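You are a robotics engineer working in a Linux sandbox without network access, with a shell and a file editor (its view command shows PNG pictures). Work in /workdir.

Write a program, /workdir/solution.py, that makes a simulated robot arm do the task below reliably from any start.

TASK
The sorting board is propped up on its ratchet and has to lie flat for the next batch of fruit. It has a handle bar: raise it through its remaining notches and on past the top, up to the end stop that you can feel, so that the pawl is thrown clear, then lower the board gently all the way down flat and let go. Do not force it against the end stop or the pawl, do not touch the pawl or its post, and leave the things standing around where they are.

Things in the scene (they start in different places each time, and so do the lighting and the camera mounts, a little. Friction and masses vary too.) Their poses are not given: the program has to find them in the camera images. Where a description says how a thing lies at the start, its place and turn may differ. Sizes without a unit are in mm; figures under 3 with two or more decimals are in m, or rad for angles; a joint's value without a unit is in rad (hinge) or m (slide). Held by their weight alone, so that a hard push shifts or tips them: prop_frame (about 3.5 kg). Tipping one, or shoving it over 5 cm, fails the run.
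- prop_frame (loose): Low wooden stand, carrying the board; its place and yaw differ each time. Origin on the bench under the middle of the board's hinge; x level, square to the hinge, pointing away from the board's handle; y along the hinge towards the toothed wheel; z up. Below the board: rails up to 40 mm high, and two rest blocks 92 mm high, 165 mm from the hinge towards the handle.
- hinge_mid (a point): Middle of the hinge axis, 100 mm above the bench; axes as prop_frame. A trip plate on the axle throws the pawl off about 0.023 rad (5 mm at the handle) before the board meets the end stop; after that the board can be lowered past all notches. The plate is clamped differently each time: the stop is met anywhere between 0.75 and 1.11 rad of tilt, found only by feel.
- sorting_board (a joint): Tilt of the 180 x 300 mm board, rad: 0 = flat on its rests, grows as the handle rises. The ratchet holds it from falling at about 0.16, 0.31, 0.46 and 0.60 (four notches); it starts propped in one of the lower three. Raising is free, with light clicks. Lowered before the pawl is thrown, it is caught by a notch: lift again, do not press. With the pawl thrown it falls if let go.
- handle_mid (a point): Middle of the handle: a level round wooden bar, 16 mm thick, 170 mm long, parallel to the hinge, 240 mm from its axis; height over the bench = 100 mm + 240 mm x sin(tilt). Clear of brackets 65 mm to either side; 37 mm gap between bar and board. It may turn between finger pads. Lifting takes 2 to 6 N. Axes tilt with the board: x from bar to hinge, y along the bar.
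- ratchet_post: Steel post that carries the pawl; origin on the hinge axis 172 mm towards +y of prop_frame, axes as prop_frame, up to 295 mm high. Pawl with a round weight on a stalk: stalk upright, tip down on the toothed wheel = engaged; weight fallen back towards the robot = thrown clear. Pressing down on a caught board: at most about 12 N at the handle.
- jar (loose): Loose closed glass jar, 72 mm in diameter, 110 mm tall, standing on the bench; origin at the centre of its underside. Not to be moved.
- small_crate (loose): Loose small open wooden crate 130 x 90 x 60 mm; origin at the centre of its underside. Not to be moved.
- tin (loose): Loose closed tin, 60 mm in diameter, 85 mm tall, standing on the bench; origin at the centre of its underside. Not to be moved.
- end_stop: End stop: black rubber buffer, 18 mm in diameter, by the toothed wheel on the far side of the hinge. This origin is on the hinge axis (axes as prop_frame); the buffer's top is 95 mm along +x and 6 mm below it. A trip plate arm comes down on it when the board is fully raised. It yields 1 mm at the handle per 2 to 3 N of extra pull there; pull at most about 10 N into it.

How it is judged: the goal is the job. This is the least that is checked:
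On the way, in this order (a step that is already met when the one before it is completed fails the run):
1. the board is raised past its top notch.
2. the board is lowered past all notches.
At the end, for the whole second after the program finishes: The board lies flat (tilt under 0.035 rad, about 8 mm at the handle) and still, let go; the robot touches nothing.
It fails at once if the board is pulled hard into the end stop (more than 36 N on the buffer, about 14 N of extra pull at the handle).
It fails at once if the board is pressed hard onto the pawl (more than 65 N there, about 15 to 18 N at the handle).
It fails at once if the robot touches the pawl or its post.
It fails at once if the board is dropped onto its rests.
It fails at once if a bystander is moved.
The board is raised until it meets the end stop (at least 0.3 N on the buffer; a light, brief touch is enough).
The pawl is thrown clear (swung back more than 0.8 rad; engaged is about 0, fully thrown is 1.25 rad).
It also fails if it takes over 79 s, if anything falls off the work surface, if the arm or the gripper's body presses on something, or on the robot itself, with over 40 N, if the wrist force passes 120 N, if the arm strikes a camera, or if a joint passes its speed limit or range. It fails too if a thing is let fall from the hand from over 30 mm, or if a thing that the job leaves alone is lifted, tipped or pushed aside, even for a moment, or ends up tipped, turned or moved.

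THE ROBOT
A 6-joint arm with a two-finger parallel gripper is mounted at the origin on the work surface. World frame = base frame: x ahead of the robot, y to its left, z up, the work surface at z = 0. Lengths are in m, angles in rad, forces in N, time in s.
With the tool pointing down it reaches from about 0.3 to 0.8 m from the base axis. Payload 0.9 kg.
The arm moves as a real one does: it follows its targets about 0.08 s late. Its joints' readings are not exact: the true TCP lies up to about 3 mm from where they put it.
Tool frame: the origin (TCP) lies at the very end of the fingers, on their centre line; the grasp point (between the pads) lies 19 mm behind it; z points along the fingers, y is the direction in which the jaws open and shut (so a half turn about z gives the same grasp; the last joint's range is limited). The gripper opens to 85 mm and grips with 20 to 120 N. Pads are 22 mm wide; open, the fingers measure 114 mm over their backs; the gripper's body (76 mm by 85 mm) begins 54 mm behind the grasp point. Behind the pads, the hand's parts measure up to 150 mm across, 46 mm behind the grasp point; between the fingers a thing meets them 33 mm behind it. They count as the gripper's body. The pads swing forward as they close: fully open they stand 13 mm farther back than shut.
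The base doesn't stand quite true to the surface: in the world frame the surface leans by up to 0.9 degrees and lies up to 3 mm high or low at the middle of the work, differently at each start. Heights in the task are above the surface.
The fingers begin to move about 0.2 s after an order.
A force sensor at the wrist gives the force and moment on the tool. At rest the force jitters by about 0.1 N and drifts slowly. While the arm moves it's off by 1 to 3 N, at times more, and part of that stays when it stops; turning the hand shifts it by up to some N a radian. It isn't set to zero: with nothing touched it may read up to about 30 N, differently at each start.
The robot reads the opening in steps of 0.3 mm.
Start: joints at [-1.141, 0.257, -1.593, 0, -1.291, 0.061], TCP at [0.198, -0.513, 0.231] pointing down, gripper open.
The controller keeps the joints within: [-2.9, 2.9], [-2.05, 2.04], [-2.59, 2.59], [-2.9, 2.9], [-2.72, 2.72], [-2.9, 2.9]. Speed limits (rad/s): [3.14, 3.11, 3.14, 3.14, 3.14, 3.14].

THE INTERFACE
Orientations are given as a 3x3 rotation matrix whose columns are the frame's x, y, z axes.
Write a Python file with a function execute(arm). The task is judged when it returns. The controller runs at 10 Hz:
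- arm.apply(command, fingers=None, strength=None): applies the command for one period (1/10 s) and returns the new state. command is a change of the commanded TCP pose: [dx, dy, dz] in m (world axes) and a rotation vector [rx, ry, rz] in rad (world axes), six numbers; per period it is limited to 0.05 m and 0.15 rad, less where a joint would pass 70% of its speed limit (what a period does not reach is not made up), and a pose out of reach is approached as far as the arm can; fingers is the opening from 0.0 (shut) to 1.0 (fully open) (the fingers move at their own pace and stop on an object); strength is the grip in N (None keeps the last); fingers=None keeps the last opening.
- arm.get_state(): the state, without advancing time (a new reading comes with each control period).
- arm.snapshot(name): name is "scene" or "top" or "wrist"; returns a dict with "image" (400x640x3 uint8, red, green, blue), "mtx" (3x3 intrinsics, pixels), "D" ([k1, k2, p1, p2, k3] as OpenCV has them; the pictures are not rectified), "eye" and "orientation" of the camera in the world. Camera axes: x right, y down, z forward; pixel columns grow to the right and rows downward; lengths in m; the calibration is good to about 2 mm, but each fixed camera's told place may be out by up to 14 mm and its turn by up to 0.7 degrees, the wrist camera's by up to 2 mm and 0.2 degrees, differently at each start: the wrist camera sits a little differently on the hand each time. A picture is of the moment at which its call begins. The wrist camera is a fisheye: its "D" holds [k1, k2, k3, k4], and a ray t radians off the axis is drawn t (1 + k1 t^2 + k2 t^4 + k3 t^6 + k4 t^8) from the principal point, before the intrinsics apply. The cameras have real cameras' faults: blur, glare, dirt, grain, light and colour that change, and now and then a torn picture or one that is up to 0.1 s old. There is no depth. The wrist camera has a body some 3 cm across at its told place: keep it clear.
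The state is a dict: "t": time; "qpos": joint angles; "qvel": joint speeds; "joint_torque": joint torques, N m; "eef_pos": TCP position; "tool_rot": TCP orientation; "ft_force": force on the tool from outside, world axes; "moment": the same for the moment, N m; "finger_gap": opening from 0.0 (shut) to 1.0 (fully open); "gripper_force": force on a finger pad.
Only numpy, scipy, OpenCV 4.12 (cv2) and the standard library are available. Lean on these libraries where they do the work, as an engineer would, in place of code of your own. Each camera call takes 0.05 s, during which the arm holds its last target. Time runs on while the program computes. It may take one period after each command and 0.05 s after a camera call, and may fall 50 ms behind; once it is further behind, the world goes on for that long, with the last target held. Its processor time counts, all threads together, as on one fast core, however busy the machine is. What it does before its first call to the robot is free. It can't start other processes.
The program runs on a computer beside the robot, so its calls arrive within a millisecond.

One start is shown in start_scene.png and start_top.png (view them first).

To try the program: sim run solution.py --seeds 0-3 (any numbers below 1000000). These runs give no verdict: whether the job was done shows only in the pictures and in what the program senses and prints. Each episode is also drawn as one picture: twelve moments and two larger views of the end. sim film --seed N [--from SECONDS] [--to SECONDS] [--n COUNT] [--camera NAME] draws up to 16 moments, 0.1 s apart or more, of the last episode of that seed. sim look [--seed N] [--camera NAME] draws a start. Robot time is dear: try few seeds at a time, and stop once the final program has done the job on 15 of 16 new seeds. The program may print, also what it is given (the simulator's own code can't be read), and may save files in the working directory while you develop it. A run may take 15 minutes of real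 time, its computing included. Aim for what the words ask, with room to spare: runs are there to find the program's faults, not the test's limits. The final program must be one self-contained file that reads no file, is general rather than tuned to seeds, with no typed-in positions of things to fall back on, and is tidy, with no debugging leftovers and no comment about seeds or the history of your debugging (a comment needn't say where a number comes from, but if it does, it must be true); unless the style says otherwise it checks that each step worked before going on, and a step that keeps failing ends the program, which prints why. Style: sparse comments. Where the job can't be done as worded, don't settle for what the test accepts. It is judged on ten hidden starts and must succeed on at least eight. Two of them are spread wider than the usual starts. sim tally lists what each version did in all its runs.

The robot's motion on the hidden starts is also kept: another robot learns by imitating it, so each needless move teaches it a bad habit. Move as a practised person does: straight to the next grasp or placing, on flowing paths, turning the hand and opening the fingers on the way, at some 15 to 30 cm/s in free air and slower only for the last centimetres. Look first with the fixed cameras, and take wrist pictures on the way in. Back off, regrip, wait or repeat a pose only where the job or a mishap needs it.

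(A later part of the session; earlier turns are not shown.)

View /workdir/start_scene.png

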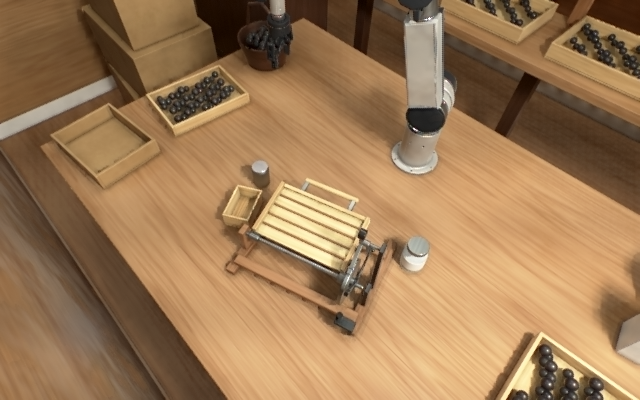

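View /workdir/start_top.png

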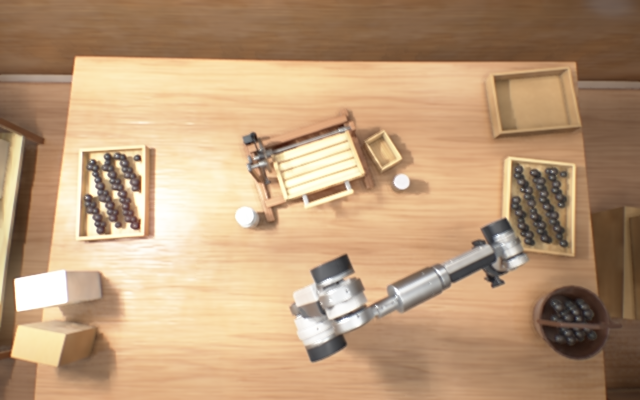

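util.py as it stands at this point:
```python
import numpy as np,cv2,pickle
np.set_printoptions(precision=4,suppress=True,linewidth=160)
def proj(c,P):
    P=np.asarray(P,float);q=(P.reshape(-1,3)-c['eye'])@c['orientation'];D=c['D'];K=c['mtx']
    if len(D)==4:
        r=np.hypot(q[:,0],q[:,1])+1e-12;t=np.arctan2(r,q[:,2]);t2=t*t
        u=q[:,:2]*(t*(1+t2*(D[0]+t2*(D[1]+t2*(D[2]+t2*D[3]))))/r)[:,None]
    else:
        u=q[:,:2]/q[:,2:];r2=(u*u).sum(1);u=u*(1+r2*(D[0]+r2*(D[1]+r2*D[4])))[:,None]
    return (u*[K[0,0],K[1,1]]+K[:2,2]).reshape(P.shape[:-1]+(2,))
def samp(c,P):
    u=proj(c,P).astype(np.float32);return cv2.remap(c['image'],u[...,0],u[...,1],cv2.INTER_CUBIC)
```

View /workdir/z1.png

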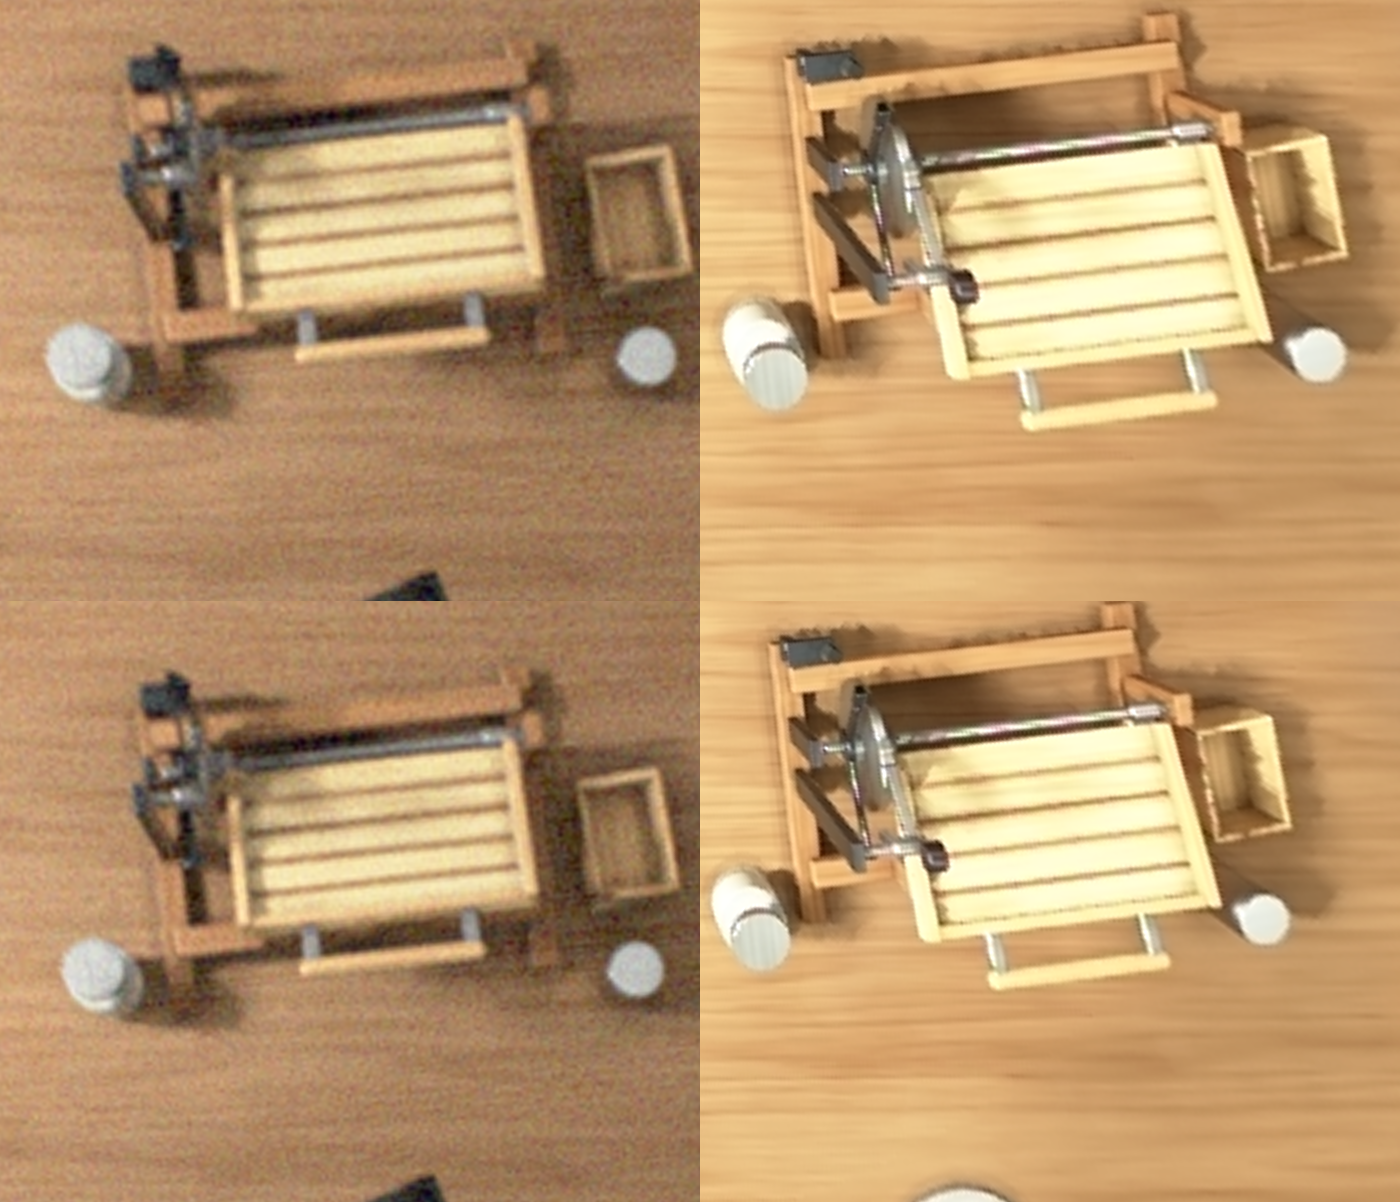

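```bash
cd /workdir; cat > ex1.py <<'E'
import numpy as np, pickle
from scipy.spatial.transform import Rotation as Ro
def execute(arm):
    s=arm.get_state();log=[s];pics=[]
    p=s['eef_pos'].copy();R=s['tool_rot'].copy()
    def ori(yaw,ph):
        fx=np.array([np.cos(yaw),np.sin(yaw),0]);fy=np.array([-np.sin(yaw),np.cos(yaw),0])
        z=np.cos(ph)*fx-[0,0,np.sin(ph)];x=-fy
        return np.c_[x,np.cross(z,x),z]
    def go(p1,R1,n,f=None):
        nonlocal p,R
        d=np.array(p1)-p;w=Ro.from_matrix(R1@R.T).as_rotvec()
        u=np.linspace(0,1,n+1);u=np.diff(u*u*(3-2*u))
        for a in list(u)+[0,0,0]:
            st=arm.apply(np.r_[d*a,w*a],fingers=f);st['cmd']=np.r_[d*a,w*a];log.append(st)
        p=np.array(p1);R=R1
        pics.append(arm.snapshot('wrist'));print(st['qpos'].round(2),(st['eef_pos']-p).round(4),st['ft_force'].round(1))
    go([.40,-.2,.33],ori(0,1.4),20,.5)
    go([.5,-.03,.28],ori(.09,1.57),12)
    go([.41,-.035,.24],ori(.09,1.1),12)
    go([.38,-.035,.22],ori(.09,.8),10)
    go([.36,-.035,.17],ori(.09,.6),10)
    go([.40,.05,.3],ori(-.4,.9),12)
    pickle.dump((log,pics),open('data/ex1.pkl','wb'))
E
sim run ex1.py --seeds 2; python3 -c "
from util import *
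log,pics=pickle.load(open('data/ex1.pkl','rb'))
L=[p['image'][...,::-1] for p in pics]
cv2.imwrite('z1.png',cv2.resize(np.vstack([np.hstack(L[i:i+2]) for i in (0,2,4)]),None,fx=1.4,fy=1.4,interpolation=cv2.INTER_CUBIC))"
```

View /workdir/z1.png

```text
seed 2: ran (11.0 s)
  peaks (forces smoothed over 0.04 s; joint_speed as a share of its limit): {'wrist_N': 0.94, 'joint_speed': 0.67}
  printed:
    [-0.44 -0.15 -1.8   0.07 -1.33  1.12] [-0.0003  0.0005  0.0005] [ -0.8  -6.2 -23.7]
    [ 0.01  0.11 -1.65 -0.   -1.37  1.49] [ 0.0002 -0.0001  0.0006] [ -0.6  -6.3 -23.4]
    [-0.05 -0.43 -2.27  0.08 -0.84  1.39] [ 0.0006 -0.0003  0.0014] [ -0.8  -6.2 -23.4]
    [-0.14 -0.72 -2.56  0.3  -0.56  1.16] [ 0.     -0.0005  0.0008] [ -1.   -6.3 -23.8]
    [-0.52 -0.56 -2.59  1.12 -0.57  0.13] [ 0.0389 -0.0296  0.025 ] [ -0.6  -6.4 -23.3]
    [ 0.21 -0.6  -2.45 -0.35 -0.66  2.2 ] [ 0.0139 -0.0586 -0.039 ] [ -0.7  -6.5 -23.5]
seed 2 drawn, picture: /workdir/pics/film_17_2.png
1 run
```

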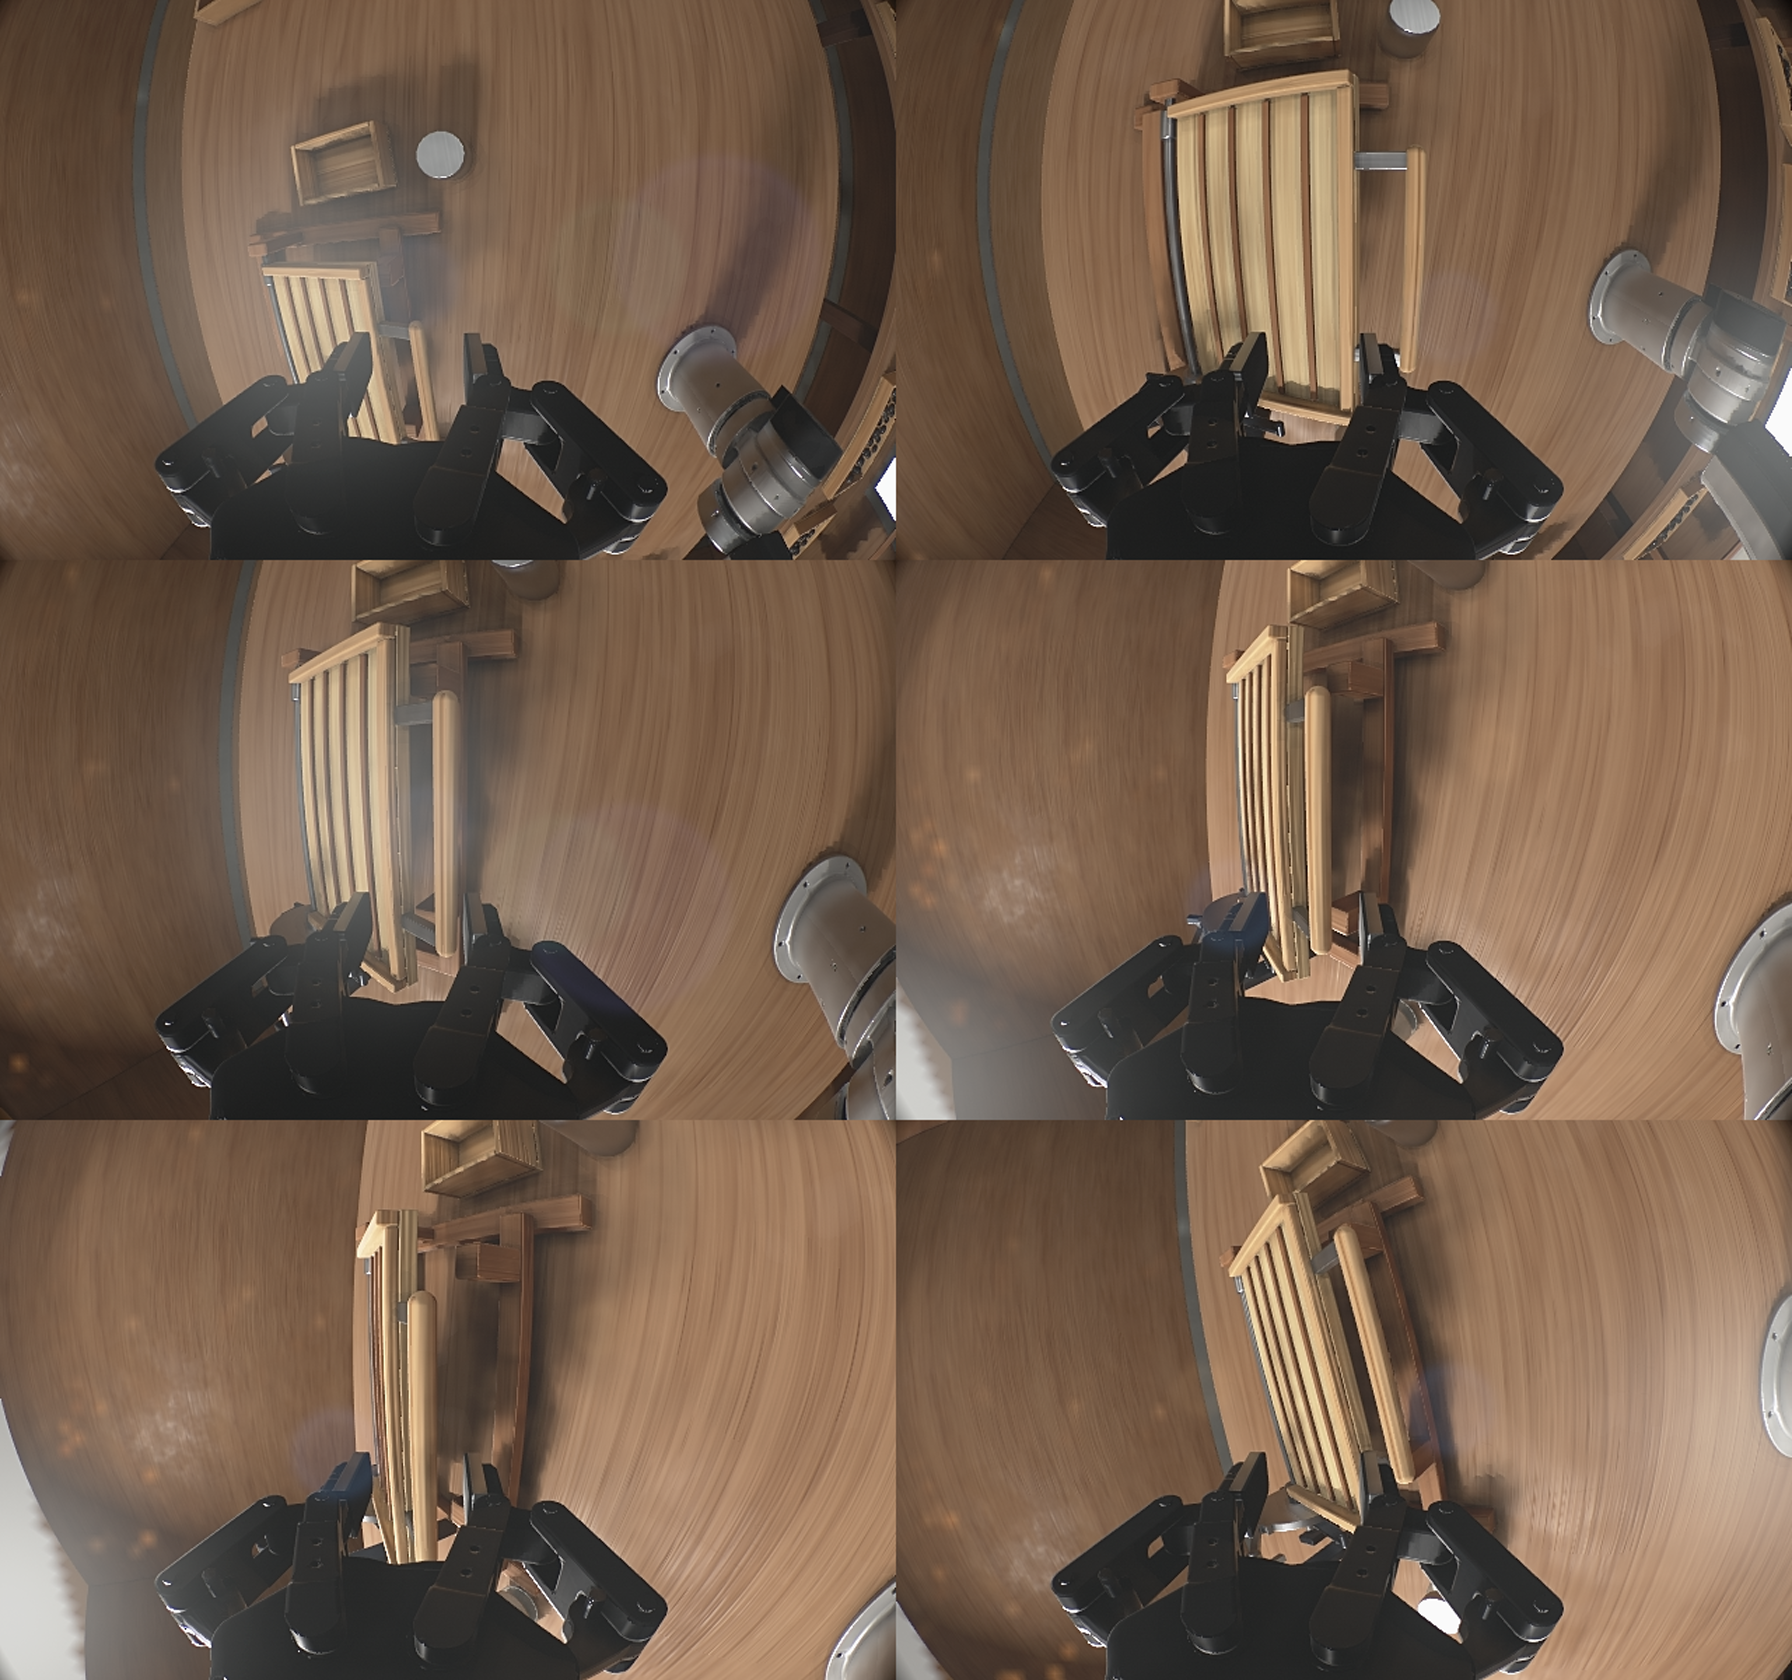

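```bash
cd /workdir; cat > kin.py <<'E'
from util import *
from scipy.spatial.transform import Rotation as Ro
from scipy.optimize import least_squares
log,pics=pickle.load(open('data/ex1.pkl','rb'))
Q=np.array([s['qpos'] for s in log]);P=np.array([s['eef_pos'] for s in log]);R=np.array([s['tool_rot'] for s in log])
def rot(ax,a): return Ro.from_rotvec(np.outer(a,ax)).as_matrix()
import itertools
best=[]
for s4,s6,k in itertools.product((1,-1),(1,-1),range(4)):
    M=rot([0,0,1],Q[:,0])@rot([0,1,0],Q[:,1]-Q[:,2])@rot([0,0,s4],Q[:,3])@rot([0,-1,0],Q[:,4])@rot([0,0,s6],Q[:,5])@rot([0,0,1],[k*np.pi/2])
    best.append((np.abs(M-R).mean(),s4,s6,k))
print(sorted(best)[:3]);_,s4,s6,k=min(best)
A1=rot([0,0,1],Q[:,0]);A2=A1@rot([0,1,0],Q[:,1]);A3=A2@rot([0,-1,0],Q[:,2]);A4=A3@rot([0,0,s4],Q[:,3]);A5=A4@rot([0,-1,0],Q[:,4]);A6=A5@rot([0,0,s6],Q[:,5])
ez=np.array([0,0,1.])
cols={'z0':A1[:,:,2],'x1':A1[:,:,0],'y1':A1[:,:,1],'z2':A2[:,:,2],'x2':A2[:,:,0],'z3':A3[:,:,2],'x3':A3[:,:,0],'y4':A4[:,:,1],'x4':A4[:,:,0],'z5':A5[:,:,2],'x5':A5[:,:,0]}
A=np.stack([c.ravel() for c in cols.values()],1);x=np.linalg.lstsq(A,P.ravel(),rcond=None)[0]
print(dict(zip(cols,x.round(4))),np.abs(A@x-P.ravel()).max())
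for s in log[:42]: print(round(s['t'],2),s['eef_pos'],s.get('cmd',np.zeros(3))[:3],s['ft_force'].round(1),round(s['finger_gap'],3))
E
python3 kin.py
```

```bash
cd /workdir; python3 -c "
from util import *
log,pics=pickle.load(open('data/ex1.pkl','rb'))
L=[]
for i in (1,2): L.append(cv2.resize(pics[i]['image'][30:330,160:400,::-1],None,fx=4,fy=4,interpolation=cv2.INTER_CUBIC))
cv2.imwrite('z1.png',np.hstack(L))"
```

View /workdir/z1.png

```text
[(np.float64(6.979588027950726e-11), 1, 1, 2), (np.float64(0.15823985598230225), -1, 1, 2), (np.float64(0.2384103824876595), -1, -1, 0)]
{'z0': np.float64(0.2706), 'x1': np.float64(-0.0), 'y1': np.float64(0.0126), 'z2': np.float64(0.4097), 'x2': np.float64(-0.0), 'z3': np.float64(0.4628), 'x3': np.float64(-0.0), 'y4': np.float64(-0.0459), 'x4': np.float64(0.0), 'z5': np.float64(0.3079), 'x5': np.float64(-0.0)} 1.1657341758564144e-15
0.0 [ 0.1982 -0.5127  0.2307] [0. 0. 0.] [ -0.6  -6.  -23.8] 0.999
0.1 [ 0.1982 -0.5127  0.231 ] [0.0015 0.0023 0.0007] [ -0.8  -6.2 -24.3] 0.999
0.2 [ 0.1997 -0.5104  0.2324] [0.0042 0.0065 0.0021] [ -1.4  -6.7 -24.1] 0.999
0.3 [ 0.2051 -0.5024  0.2347] [0.0066 0.0102 0.0033] [ -1.1  -6.5 -24.3] 0.856
0.4 [ 0.2129 -0.4905  0.2386] [0.0087 0.0135 0.0043] [ -1.2  -6.4 -24.3] 0.691
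0.5 [ 0.2224 -0.476   0.2435] [0.0105 0.0163 0.0052] [ -0.8  -6.9 -24. ] 0.516
0.6 [ 0.2335 -0.4589  0.249 ] [0.0121 0.0187 0.0059] [ -1.1  -6.2 -24.1] 0.501
0.7 [ 0.246  -0.4397  0.2552] [0.0133 0.0206 0.0065] [  0.1  -6.  -23.6] 0.501
0.8 [ 0.2596 -0.4187  0.262 ] [0.0142 0.022  0.007 ] [ -0.9  -6.3 -22.9] 0.501
0.9 [ 0.274  -0.3964  0.2692] [0.0148 0.0229 0.0073] [ -0.3  -7.1 -23.7] 0.501
1.0 [ 0.2889 -0.3734  0.2765] [0.0151 0.0234 0.0074] [ -0.6  -5.9 -23.2] 0.501
1.1 [ 0.3041 -0.35    0.2841] [0.0151 0.0234 0.0074] [ -0.6  -6.5 -23.6] 0.501
1.2 [ 0.3191 -0.3267  0.2915] [0.0148 0.0229 0.0073] [ -1.3  -6.2 -23.9] 0.501
1.3 [ 0.3337 -0.304   0.2988] [0.0142 0.022  0.007 ] [ -0.5  -7.2 -24. ] 0.501
1.4 [ 0.3476 -0.2824  0.3057] [0.0133 0.0206 0.0065] [  0.   -6.9 -24.8] 0.501
1.5 [ 0.3606 -0.2623  0.312 ] [0.0121 0.0187 0.0059] [ -0.2  -6.7 -24.4] 0.501
1.6 [ 0.3724 -0.2438  0.3177] [0.0105 0.0163 0.0052] [ -0.4  -5.4 -23.9] 0.501
1.7 [ 0.3822 -0.2273  0.3219] [0.0087 0.0135 0.0043] [ -0.6  -6.4 -24.1] 0.501
1.8 [ 0.3895 -0.2139  0.3246] [0.0066 0.0102 0.0033] [ -0.7  -6.1 -23.8] 0.501
1.9 [ 0.3945 -0.2042  0.3264] [0.0042 0.0065 0.0021] [ -0.8  -6.  -23.1] 0.501
2.0 [ 0.3978 -0.1995  0.3283] [0.0015 0.0023 0.0007] [ -0.7  -5.5 -23.9] 0.501
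2.1 [ 0.3991 -0.1988  0.3296] [0. 0. 0.] [ -0.5  -6.3 -24. ] 0.501
2.2 [ 0.3993 -0.1992  0.3301] [0. 0. 0.] [ -0.9  -6.4 -23.9] 0.501
2.3 [ 0.3997 -0.1995  0.3305] [0. 0. 0.] [ -0.8  -6.2 -23.7] 0.501
2.45 [ 0.4001 -0.1994  0.3309] [ 0.002   0.0033 -0.001 ] [ -1.1  -6.7 -23.9] 0.501
2.55 [ 0.4028 -0.1951  0.3305] [ 0.0054  0.0092 -0.0027] [ -1.6  -6.9 -23.4] 0.501
2.65 [ 0.4094 -0.1843  0.3272] [ 0.0082  0.014  -0.0041] [ -0.9  -6.4 -24.1] 0.501
2.75 [ 0.4187 -0.1691  0.3227] [ 0.0103  0.0175 -0.0052] [ -0.9  -5.7 -24.4] 0.501
2.85 [ 0.4301 -0.1508  0.3174] [ 0.0117  0.0199 -0.0058] [ -1.4  -6.1 -24. ] 0.501
2.95 [ 0.4427 -0.1305  0.3115] [ 0.0124  0.0211 -0.0062] [ -0.8  -6.7 -23.6] 0.501
3.05 [ 0.4552 -0.1091  0.3053] [ 0.0124  0.0211 -0.0062] [ -0.7  -7.2 -23.6] 0.501
3.15 [ 0.4674 -0.0881  0.299 ] [ 0.0117  0.0199 -0.0058] [ -0.   -6.5 -23.2] 0.501
3.25 [ 0.4787 -0.0687  0.2932] [ 0.0103  0.0175 -0.0052] [ -0.9  -6.3 -23.8] 0.501
3.35 [ 0.4884 -0.052   0.2881] [ 0.0082  0.014  -0.0041] [  0.2  -6.6 -23.5] 0.501
3.45 [ 0.4955 -0.0393  0.284 ] [ 0.0054  0.0092 -0.0027] [ -0.6  -5.3 -23.9] 0.501
3.55 [ 0.4995 -0.032   0.2813] [ 0.002   0.0033 -0.001 ] [ -0.1  -5.7 -23.9] 0.501
3.65 [ 0.5005 -0.03    0.2805] [ 0.  0. -0.] [ -0.3  -6.2 -23.8] 0.501
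3.75 [ 0.5003 -0.0301  0.2806] [ 0.  0. -0.] [ -0.7  -6.3 -23.5] 0.501
3.85 [ 0.5002 -0.0301  0.2806] [ 0.  0. -0.] [ -0.6  -6.3 -23.4] 0.501
4.0 [ 0.5    -0.0301  0.2805] [-0.0018 -0.0001 -0.0008] [ -0.3  -6.1 -23.1] 0.501
4.1 [ 0.4983 -0.0301  0.2782] [-0.0049 -0.0003 -0.0022] [  0.4  -6.4 -23.9] 0.501
4.2 [ 0.4922 -0.0309  0.2756] [-0.0074 -0.0004 -0.0033] [ -0.6  -6.  -23.4] 0.501
```

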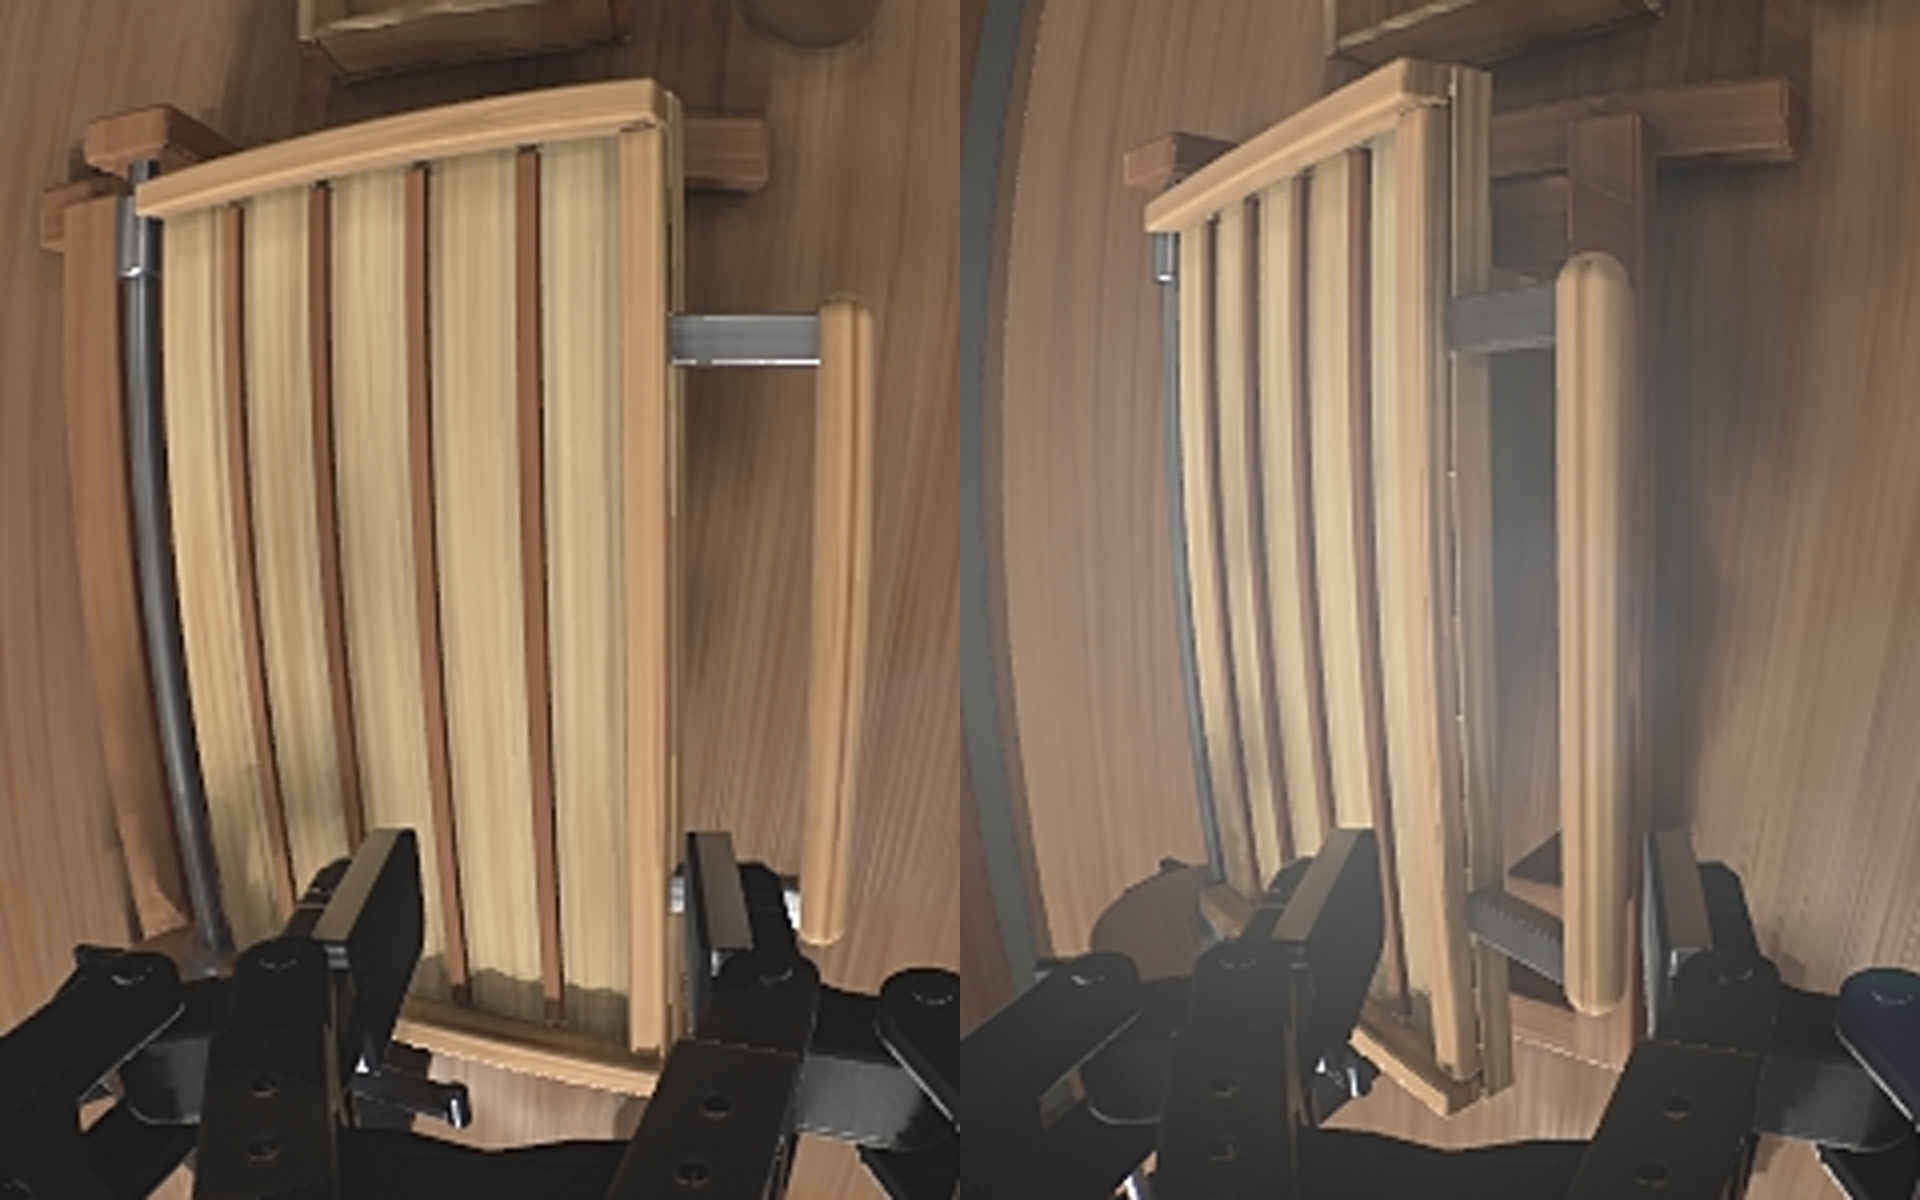

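```bash
cd /workdir; cat > tri.py <<'E'
from util import *
from scipy.optimize import least_squares
log,pics=pickle.load(open('data/ex1.pkl','rb'))
F=dict(barm=((847,318),(1592,285)),barp=((821,925),(1592,990)),rim=((652,80),(1402,59)),rimh=((137,187),(1146,207)),
s1=((233,208),(1213,218)),s2=((321,184),(1253,200)),s3=((421,164),(1302,178)),s4=((528,148),(1358,150)),f1=((620,132),(1398,112)),f2=((657,125),(1432,103)),
br1=((672,314),(1448,300)),br2=((672,364),(1448,345)),bot=((683,103),(1491,72)),fp=((631,1048),(1438,1068)),s4p=((553,1015),(1402,1015)),col=((136,272),(1163,280)))
X={}
for k,(a,b) in F.items():
    u=[(np.array(a)+.5)/4-.5+[160,30],(np.array(b)-[960,0]+.5)/4-.5+[160,30]]
    r=least_squares(lambda p:np.r_[proj(pics[1],p)-u[0],proj(pics[2],p)-u[1]],[.5,-.1,.15]);X[k]=r.x;print(k,r.x,r.fun.round(1))
m=(X['barm']+X['barp'])/2;y=X['barp']-X['barm'];yaw=np.arctan2(-y[0],y[1]);print(m,yaw)
t=.31;fx=np.array([np.cos(yaw),np.sin(yaw),0]);fy=np.array([-fx[1],fx[0],0]);u=-np.cos(t)*fx+[0,0,np.sin(t)];n=np.sin(t)*fx+[0,0,np.cos(t)]
H=m-.24*u;print(H)
for k in X: print(k,((X[k]-H)@np.c_[u,fy,n]*1000).round(1))
E
python3 tri.py
```

```text
barm [ 0.4406 -0.1324  0.1696] [-0.  0.  0. -0.]
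barp [0.4242 0.0383 0.1716] [-0.1 -0.3 -0.   0.2]
rim [ 0.4959 -0.19    0.173 ] [ 0.  -0.1  0.   0.1]
rimh [ 0.6649 -0.1722  0.1191] [ 0.  0. -0. -0.]
s1 [ 0.6301 -0.164   0.1126] [-0.  -0.3  0.1  0.4]
s2 [ 0.5948 -0.1674  0.1257] [ 0.   0.5 -0.1 -0.5]
s3 [ 0.5606 -0.1705  0.1376] [-0.   0.8 -0.1 -0.9]
s4 [ 0.5283 -0.1739  0.149 ] [-0.   0.6 -0.1 -0.6]
f1 [ 0.5029 -0.1779  0.1635] [ 0.1 -0.7  0.1  0.7]
f2 [ 0.4936 -0.1803  0.1622] [ 0. -0.  0.  0.]
br1 [ 0.485  -0.1286  0.16  ] [-0.   0.1 -0.  -0.1]
br2 [ 0.4838 -0.1163  0.1601] [ 0.  -0.9  0.   0.9]
bot [ 0.487  -0.1923  0.147 ] [ 0.  -0.1  0.   0.1]
fp [0.4757 0.0935 0.1672] [ 0.2  0.8  0.1 -0.8]
s4p [0.502  0.0949 0.1504] [ 0.1  0.8  0.1 -0.8]
col [ 0.6705 -0.1437  0.1034] [ 0.   0.2 -0.  -0.3]
[ 0.4324 -0.047   0.1706] 0.0956768000589755
[ 0.6599 -0.0252  0.0974]
barm [239.7 -85.8  -1. ]
barp [240.3  85.8   1. ]
rim [ 193.5 -148.4   17.3]
rimh [  15.3 -146.8   17.9]
s1 [  45.6 -135.3    1.4]
s2 [  83.3 -135.3    3.1]
s3 [ 119.7 -135.2    3.9]
s4 [ 154.1 -135.4    4.9]
f1 [ 182.9 -137.    10.8]
f2 [ 191.6 -138.6    6.6]
br1 [194.4 -86.2   3.5]
br2 [194.4 -73.9   3.6]
bot [ 194.3 -149.8  -10.1]
fp [185.1 135.7  13.9]
s4p [155.  134.6   6. ]
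col [   2.6 -119.     5.4]
```

```bash
cd /workdir; cat > dims.py <<'E'
from util import *
from scipy.optimize import least_squares
from scipy.ndimage import map_coordinates
from scipy.spatial.transform import Rotation as Ro
log,pics=pickle.load(open('data/ex1.pkl','rb'))
names='hx hy hz yaw tilt roll s1 s2 s3 s4 sz sr eu ry rz ar'.split()
x0=np.array([.6599,-.0252,.0974,.0957,.31,0,.05,.085,.12,.155,.007,.003,.015,.15,.018,.006])
def model(x,c):
    R=Ro.from_euler('ZXY',[x[3],x[5],x[4]]).as_matrix();E=[]
    Y=np.linspace(-.12,.06,14)
    def add(a,d,o,r):
        a=np.array(a)@R.T+x[:3];d=R@d;n=np.cross(d,a-c['eye']);n/=np.linalg.norm(n,axis=1)[:,None];n*=np.sign(n@(R@o))[:,None];E.append((a+r*n,n))
    for s in x[6:10]:
        for g in (1,-1): add([(-s,y,x[10]) for y in Y],[0,1,0],[g,0,0],-x[11])
    for g in (1,-1): add([(-.24,y,0) for y in np.linspace(-.07,.07,20)],[0,1,0],[g,0,0],.008)
    add([(-x[12],y,.008) for y in Y],[0,1,0],[1,0,0],0)
    add([(-u,-x[13],x[14]) for u in np.linspace(.03,.18,14)],[1,0,0],[0,-1,0],0)
    add([(-u,x[13],x[14]) for u in np.linspace(.12,.18,8)],[1,0,0],[0,1,0],0)
    add([(-.24,-.085,0)]*5,[1,0,0],[0,-1,0],.008);add([(-.24,.085,0)]*5,[1,0,0],[0,1,0],.008)
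    return np.vstack([e[0] for e in E]),np.vstack([e[1] for e in E])
V=[pics[i] for i in (0,1,2,3)];x=x0.copy()
for rng in (4,3,2,2):
    T=[]
    for c in V:
        P,n=model(x,c);u=proj(c,P);m=proj(c,P+1e-4*n)-u;m/=np.linalg.norm(m,axis=1)[:,None]
        k=np.arange(-rng,rng+.01,.1);g=cv2.GaussianBlur(c['image'][...,1].astype(np.float32),(0,0),.6)
        f=lambda o:map_coordinates(g,(u[:,None]+m[:,None]*(k+o)[:,None]).transpose(2,0,1)[::-1],order=3)
        G=f(-.5)-f(.5);j=G.argmax(1);w=(G.max(1)>4)&(j>0)&(j<len(k)-1)&(f(0).min(1)>35);T.append((u+m*k[j][:,None],m,w))
    r=least_squares(lambda x:np.concatenate([((proj(c,model(x,c)[0])-t)*m).sum(1)*w for c,(t,m,w) in zip(V,T)]+[(x-x0)*10]),x,loss='soft_l1',f_scale=.4,x_scale=.01);x=r.x
    print(dict(zip(names,x.round(4).tolist())),np.abs(r.fun).mean())
L=[]
for c in V[1:3]:
    im=cv2.resize(c['image'][...,::-1],None,fx=4,fy=4,interpolation=cv2.INTER_CUBIC)
    for u in proj(c,model(x,c)[0]): cv2.circle(im,tuple(np.round((u+.5)*4-.5).astype(int).tolist()),2,(255,0,0),-1)
    L.append(im[120:1320,640:1600])
cv2.imwrite('z1.png',np.hstack(L))
E
python3 dims.py
```

View /workdir/z1.png

```text
{'hx': 0.6599, 'hy': -0.0237, 'hz': 0.0937, 'yaw': 0.1, 'tilt': 0.3184, 'roll': 0.0119, 's1': 0.0512, 's2': 0.0861, 's3': 0.1215, 's4': 0.1566, 'sz': 0.0085, 'sr': 0.0032, 'eu': 0.0167, 'ry': 0.1497, 'rz': 0.0205, 'ar': 0.006} 0.686321557018183
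{'hx': 0.6597, 'hy': -0.0235, 'hz': 0.094, 'yaw': 0.1011, 'tilt': 0.3177, 'roll': 0.0142, 's1': 0.05, 's2': 0.0852, 's3': 0.1205, 's4': 0.156, 'sz': 0.0077, 'sr': 0.003, 'eu': 0.0166, 'ry': 0.1496, 'rz': 0.0206, 'ar': 0.006} 0.43543892498649656
{'hx': 0.6596, 'hy': -0.0236, 'hz': 0.0939, 'yaw': 0.1007, 'tilt': 0.3184, 'roll': 0.0135, 's1': 0.0491, 's2': 0.0849, 's3': 0.1203, 's4': 0.1557, 'sz': 0.0077, 'sr': 0.003, 'eu': 0.0163, 'ry': 0.1496, 'rz': 0.0206, 'ar': 0.006} 0.37928223948414225
{'hx': 0.6596, 'hy': -0.0236, 'hz': 0.0939, 'yaw': 0.1007, 'tilt': 0.3186, 'roll': 0.0133, 's1': 0.0491, 's2': 0.0849, 's3': 0.1203, 's4': 0.1557, 'sz': 0.0077, 'sr': 0.003, 'eu': 0.0162, 'ry': 0.1496, 'rz': 0.0205, 'ar': 0.006} 0.3739304465282576
```

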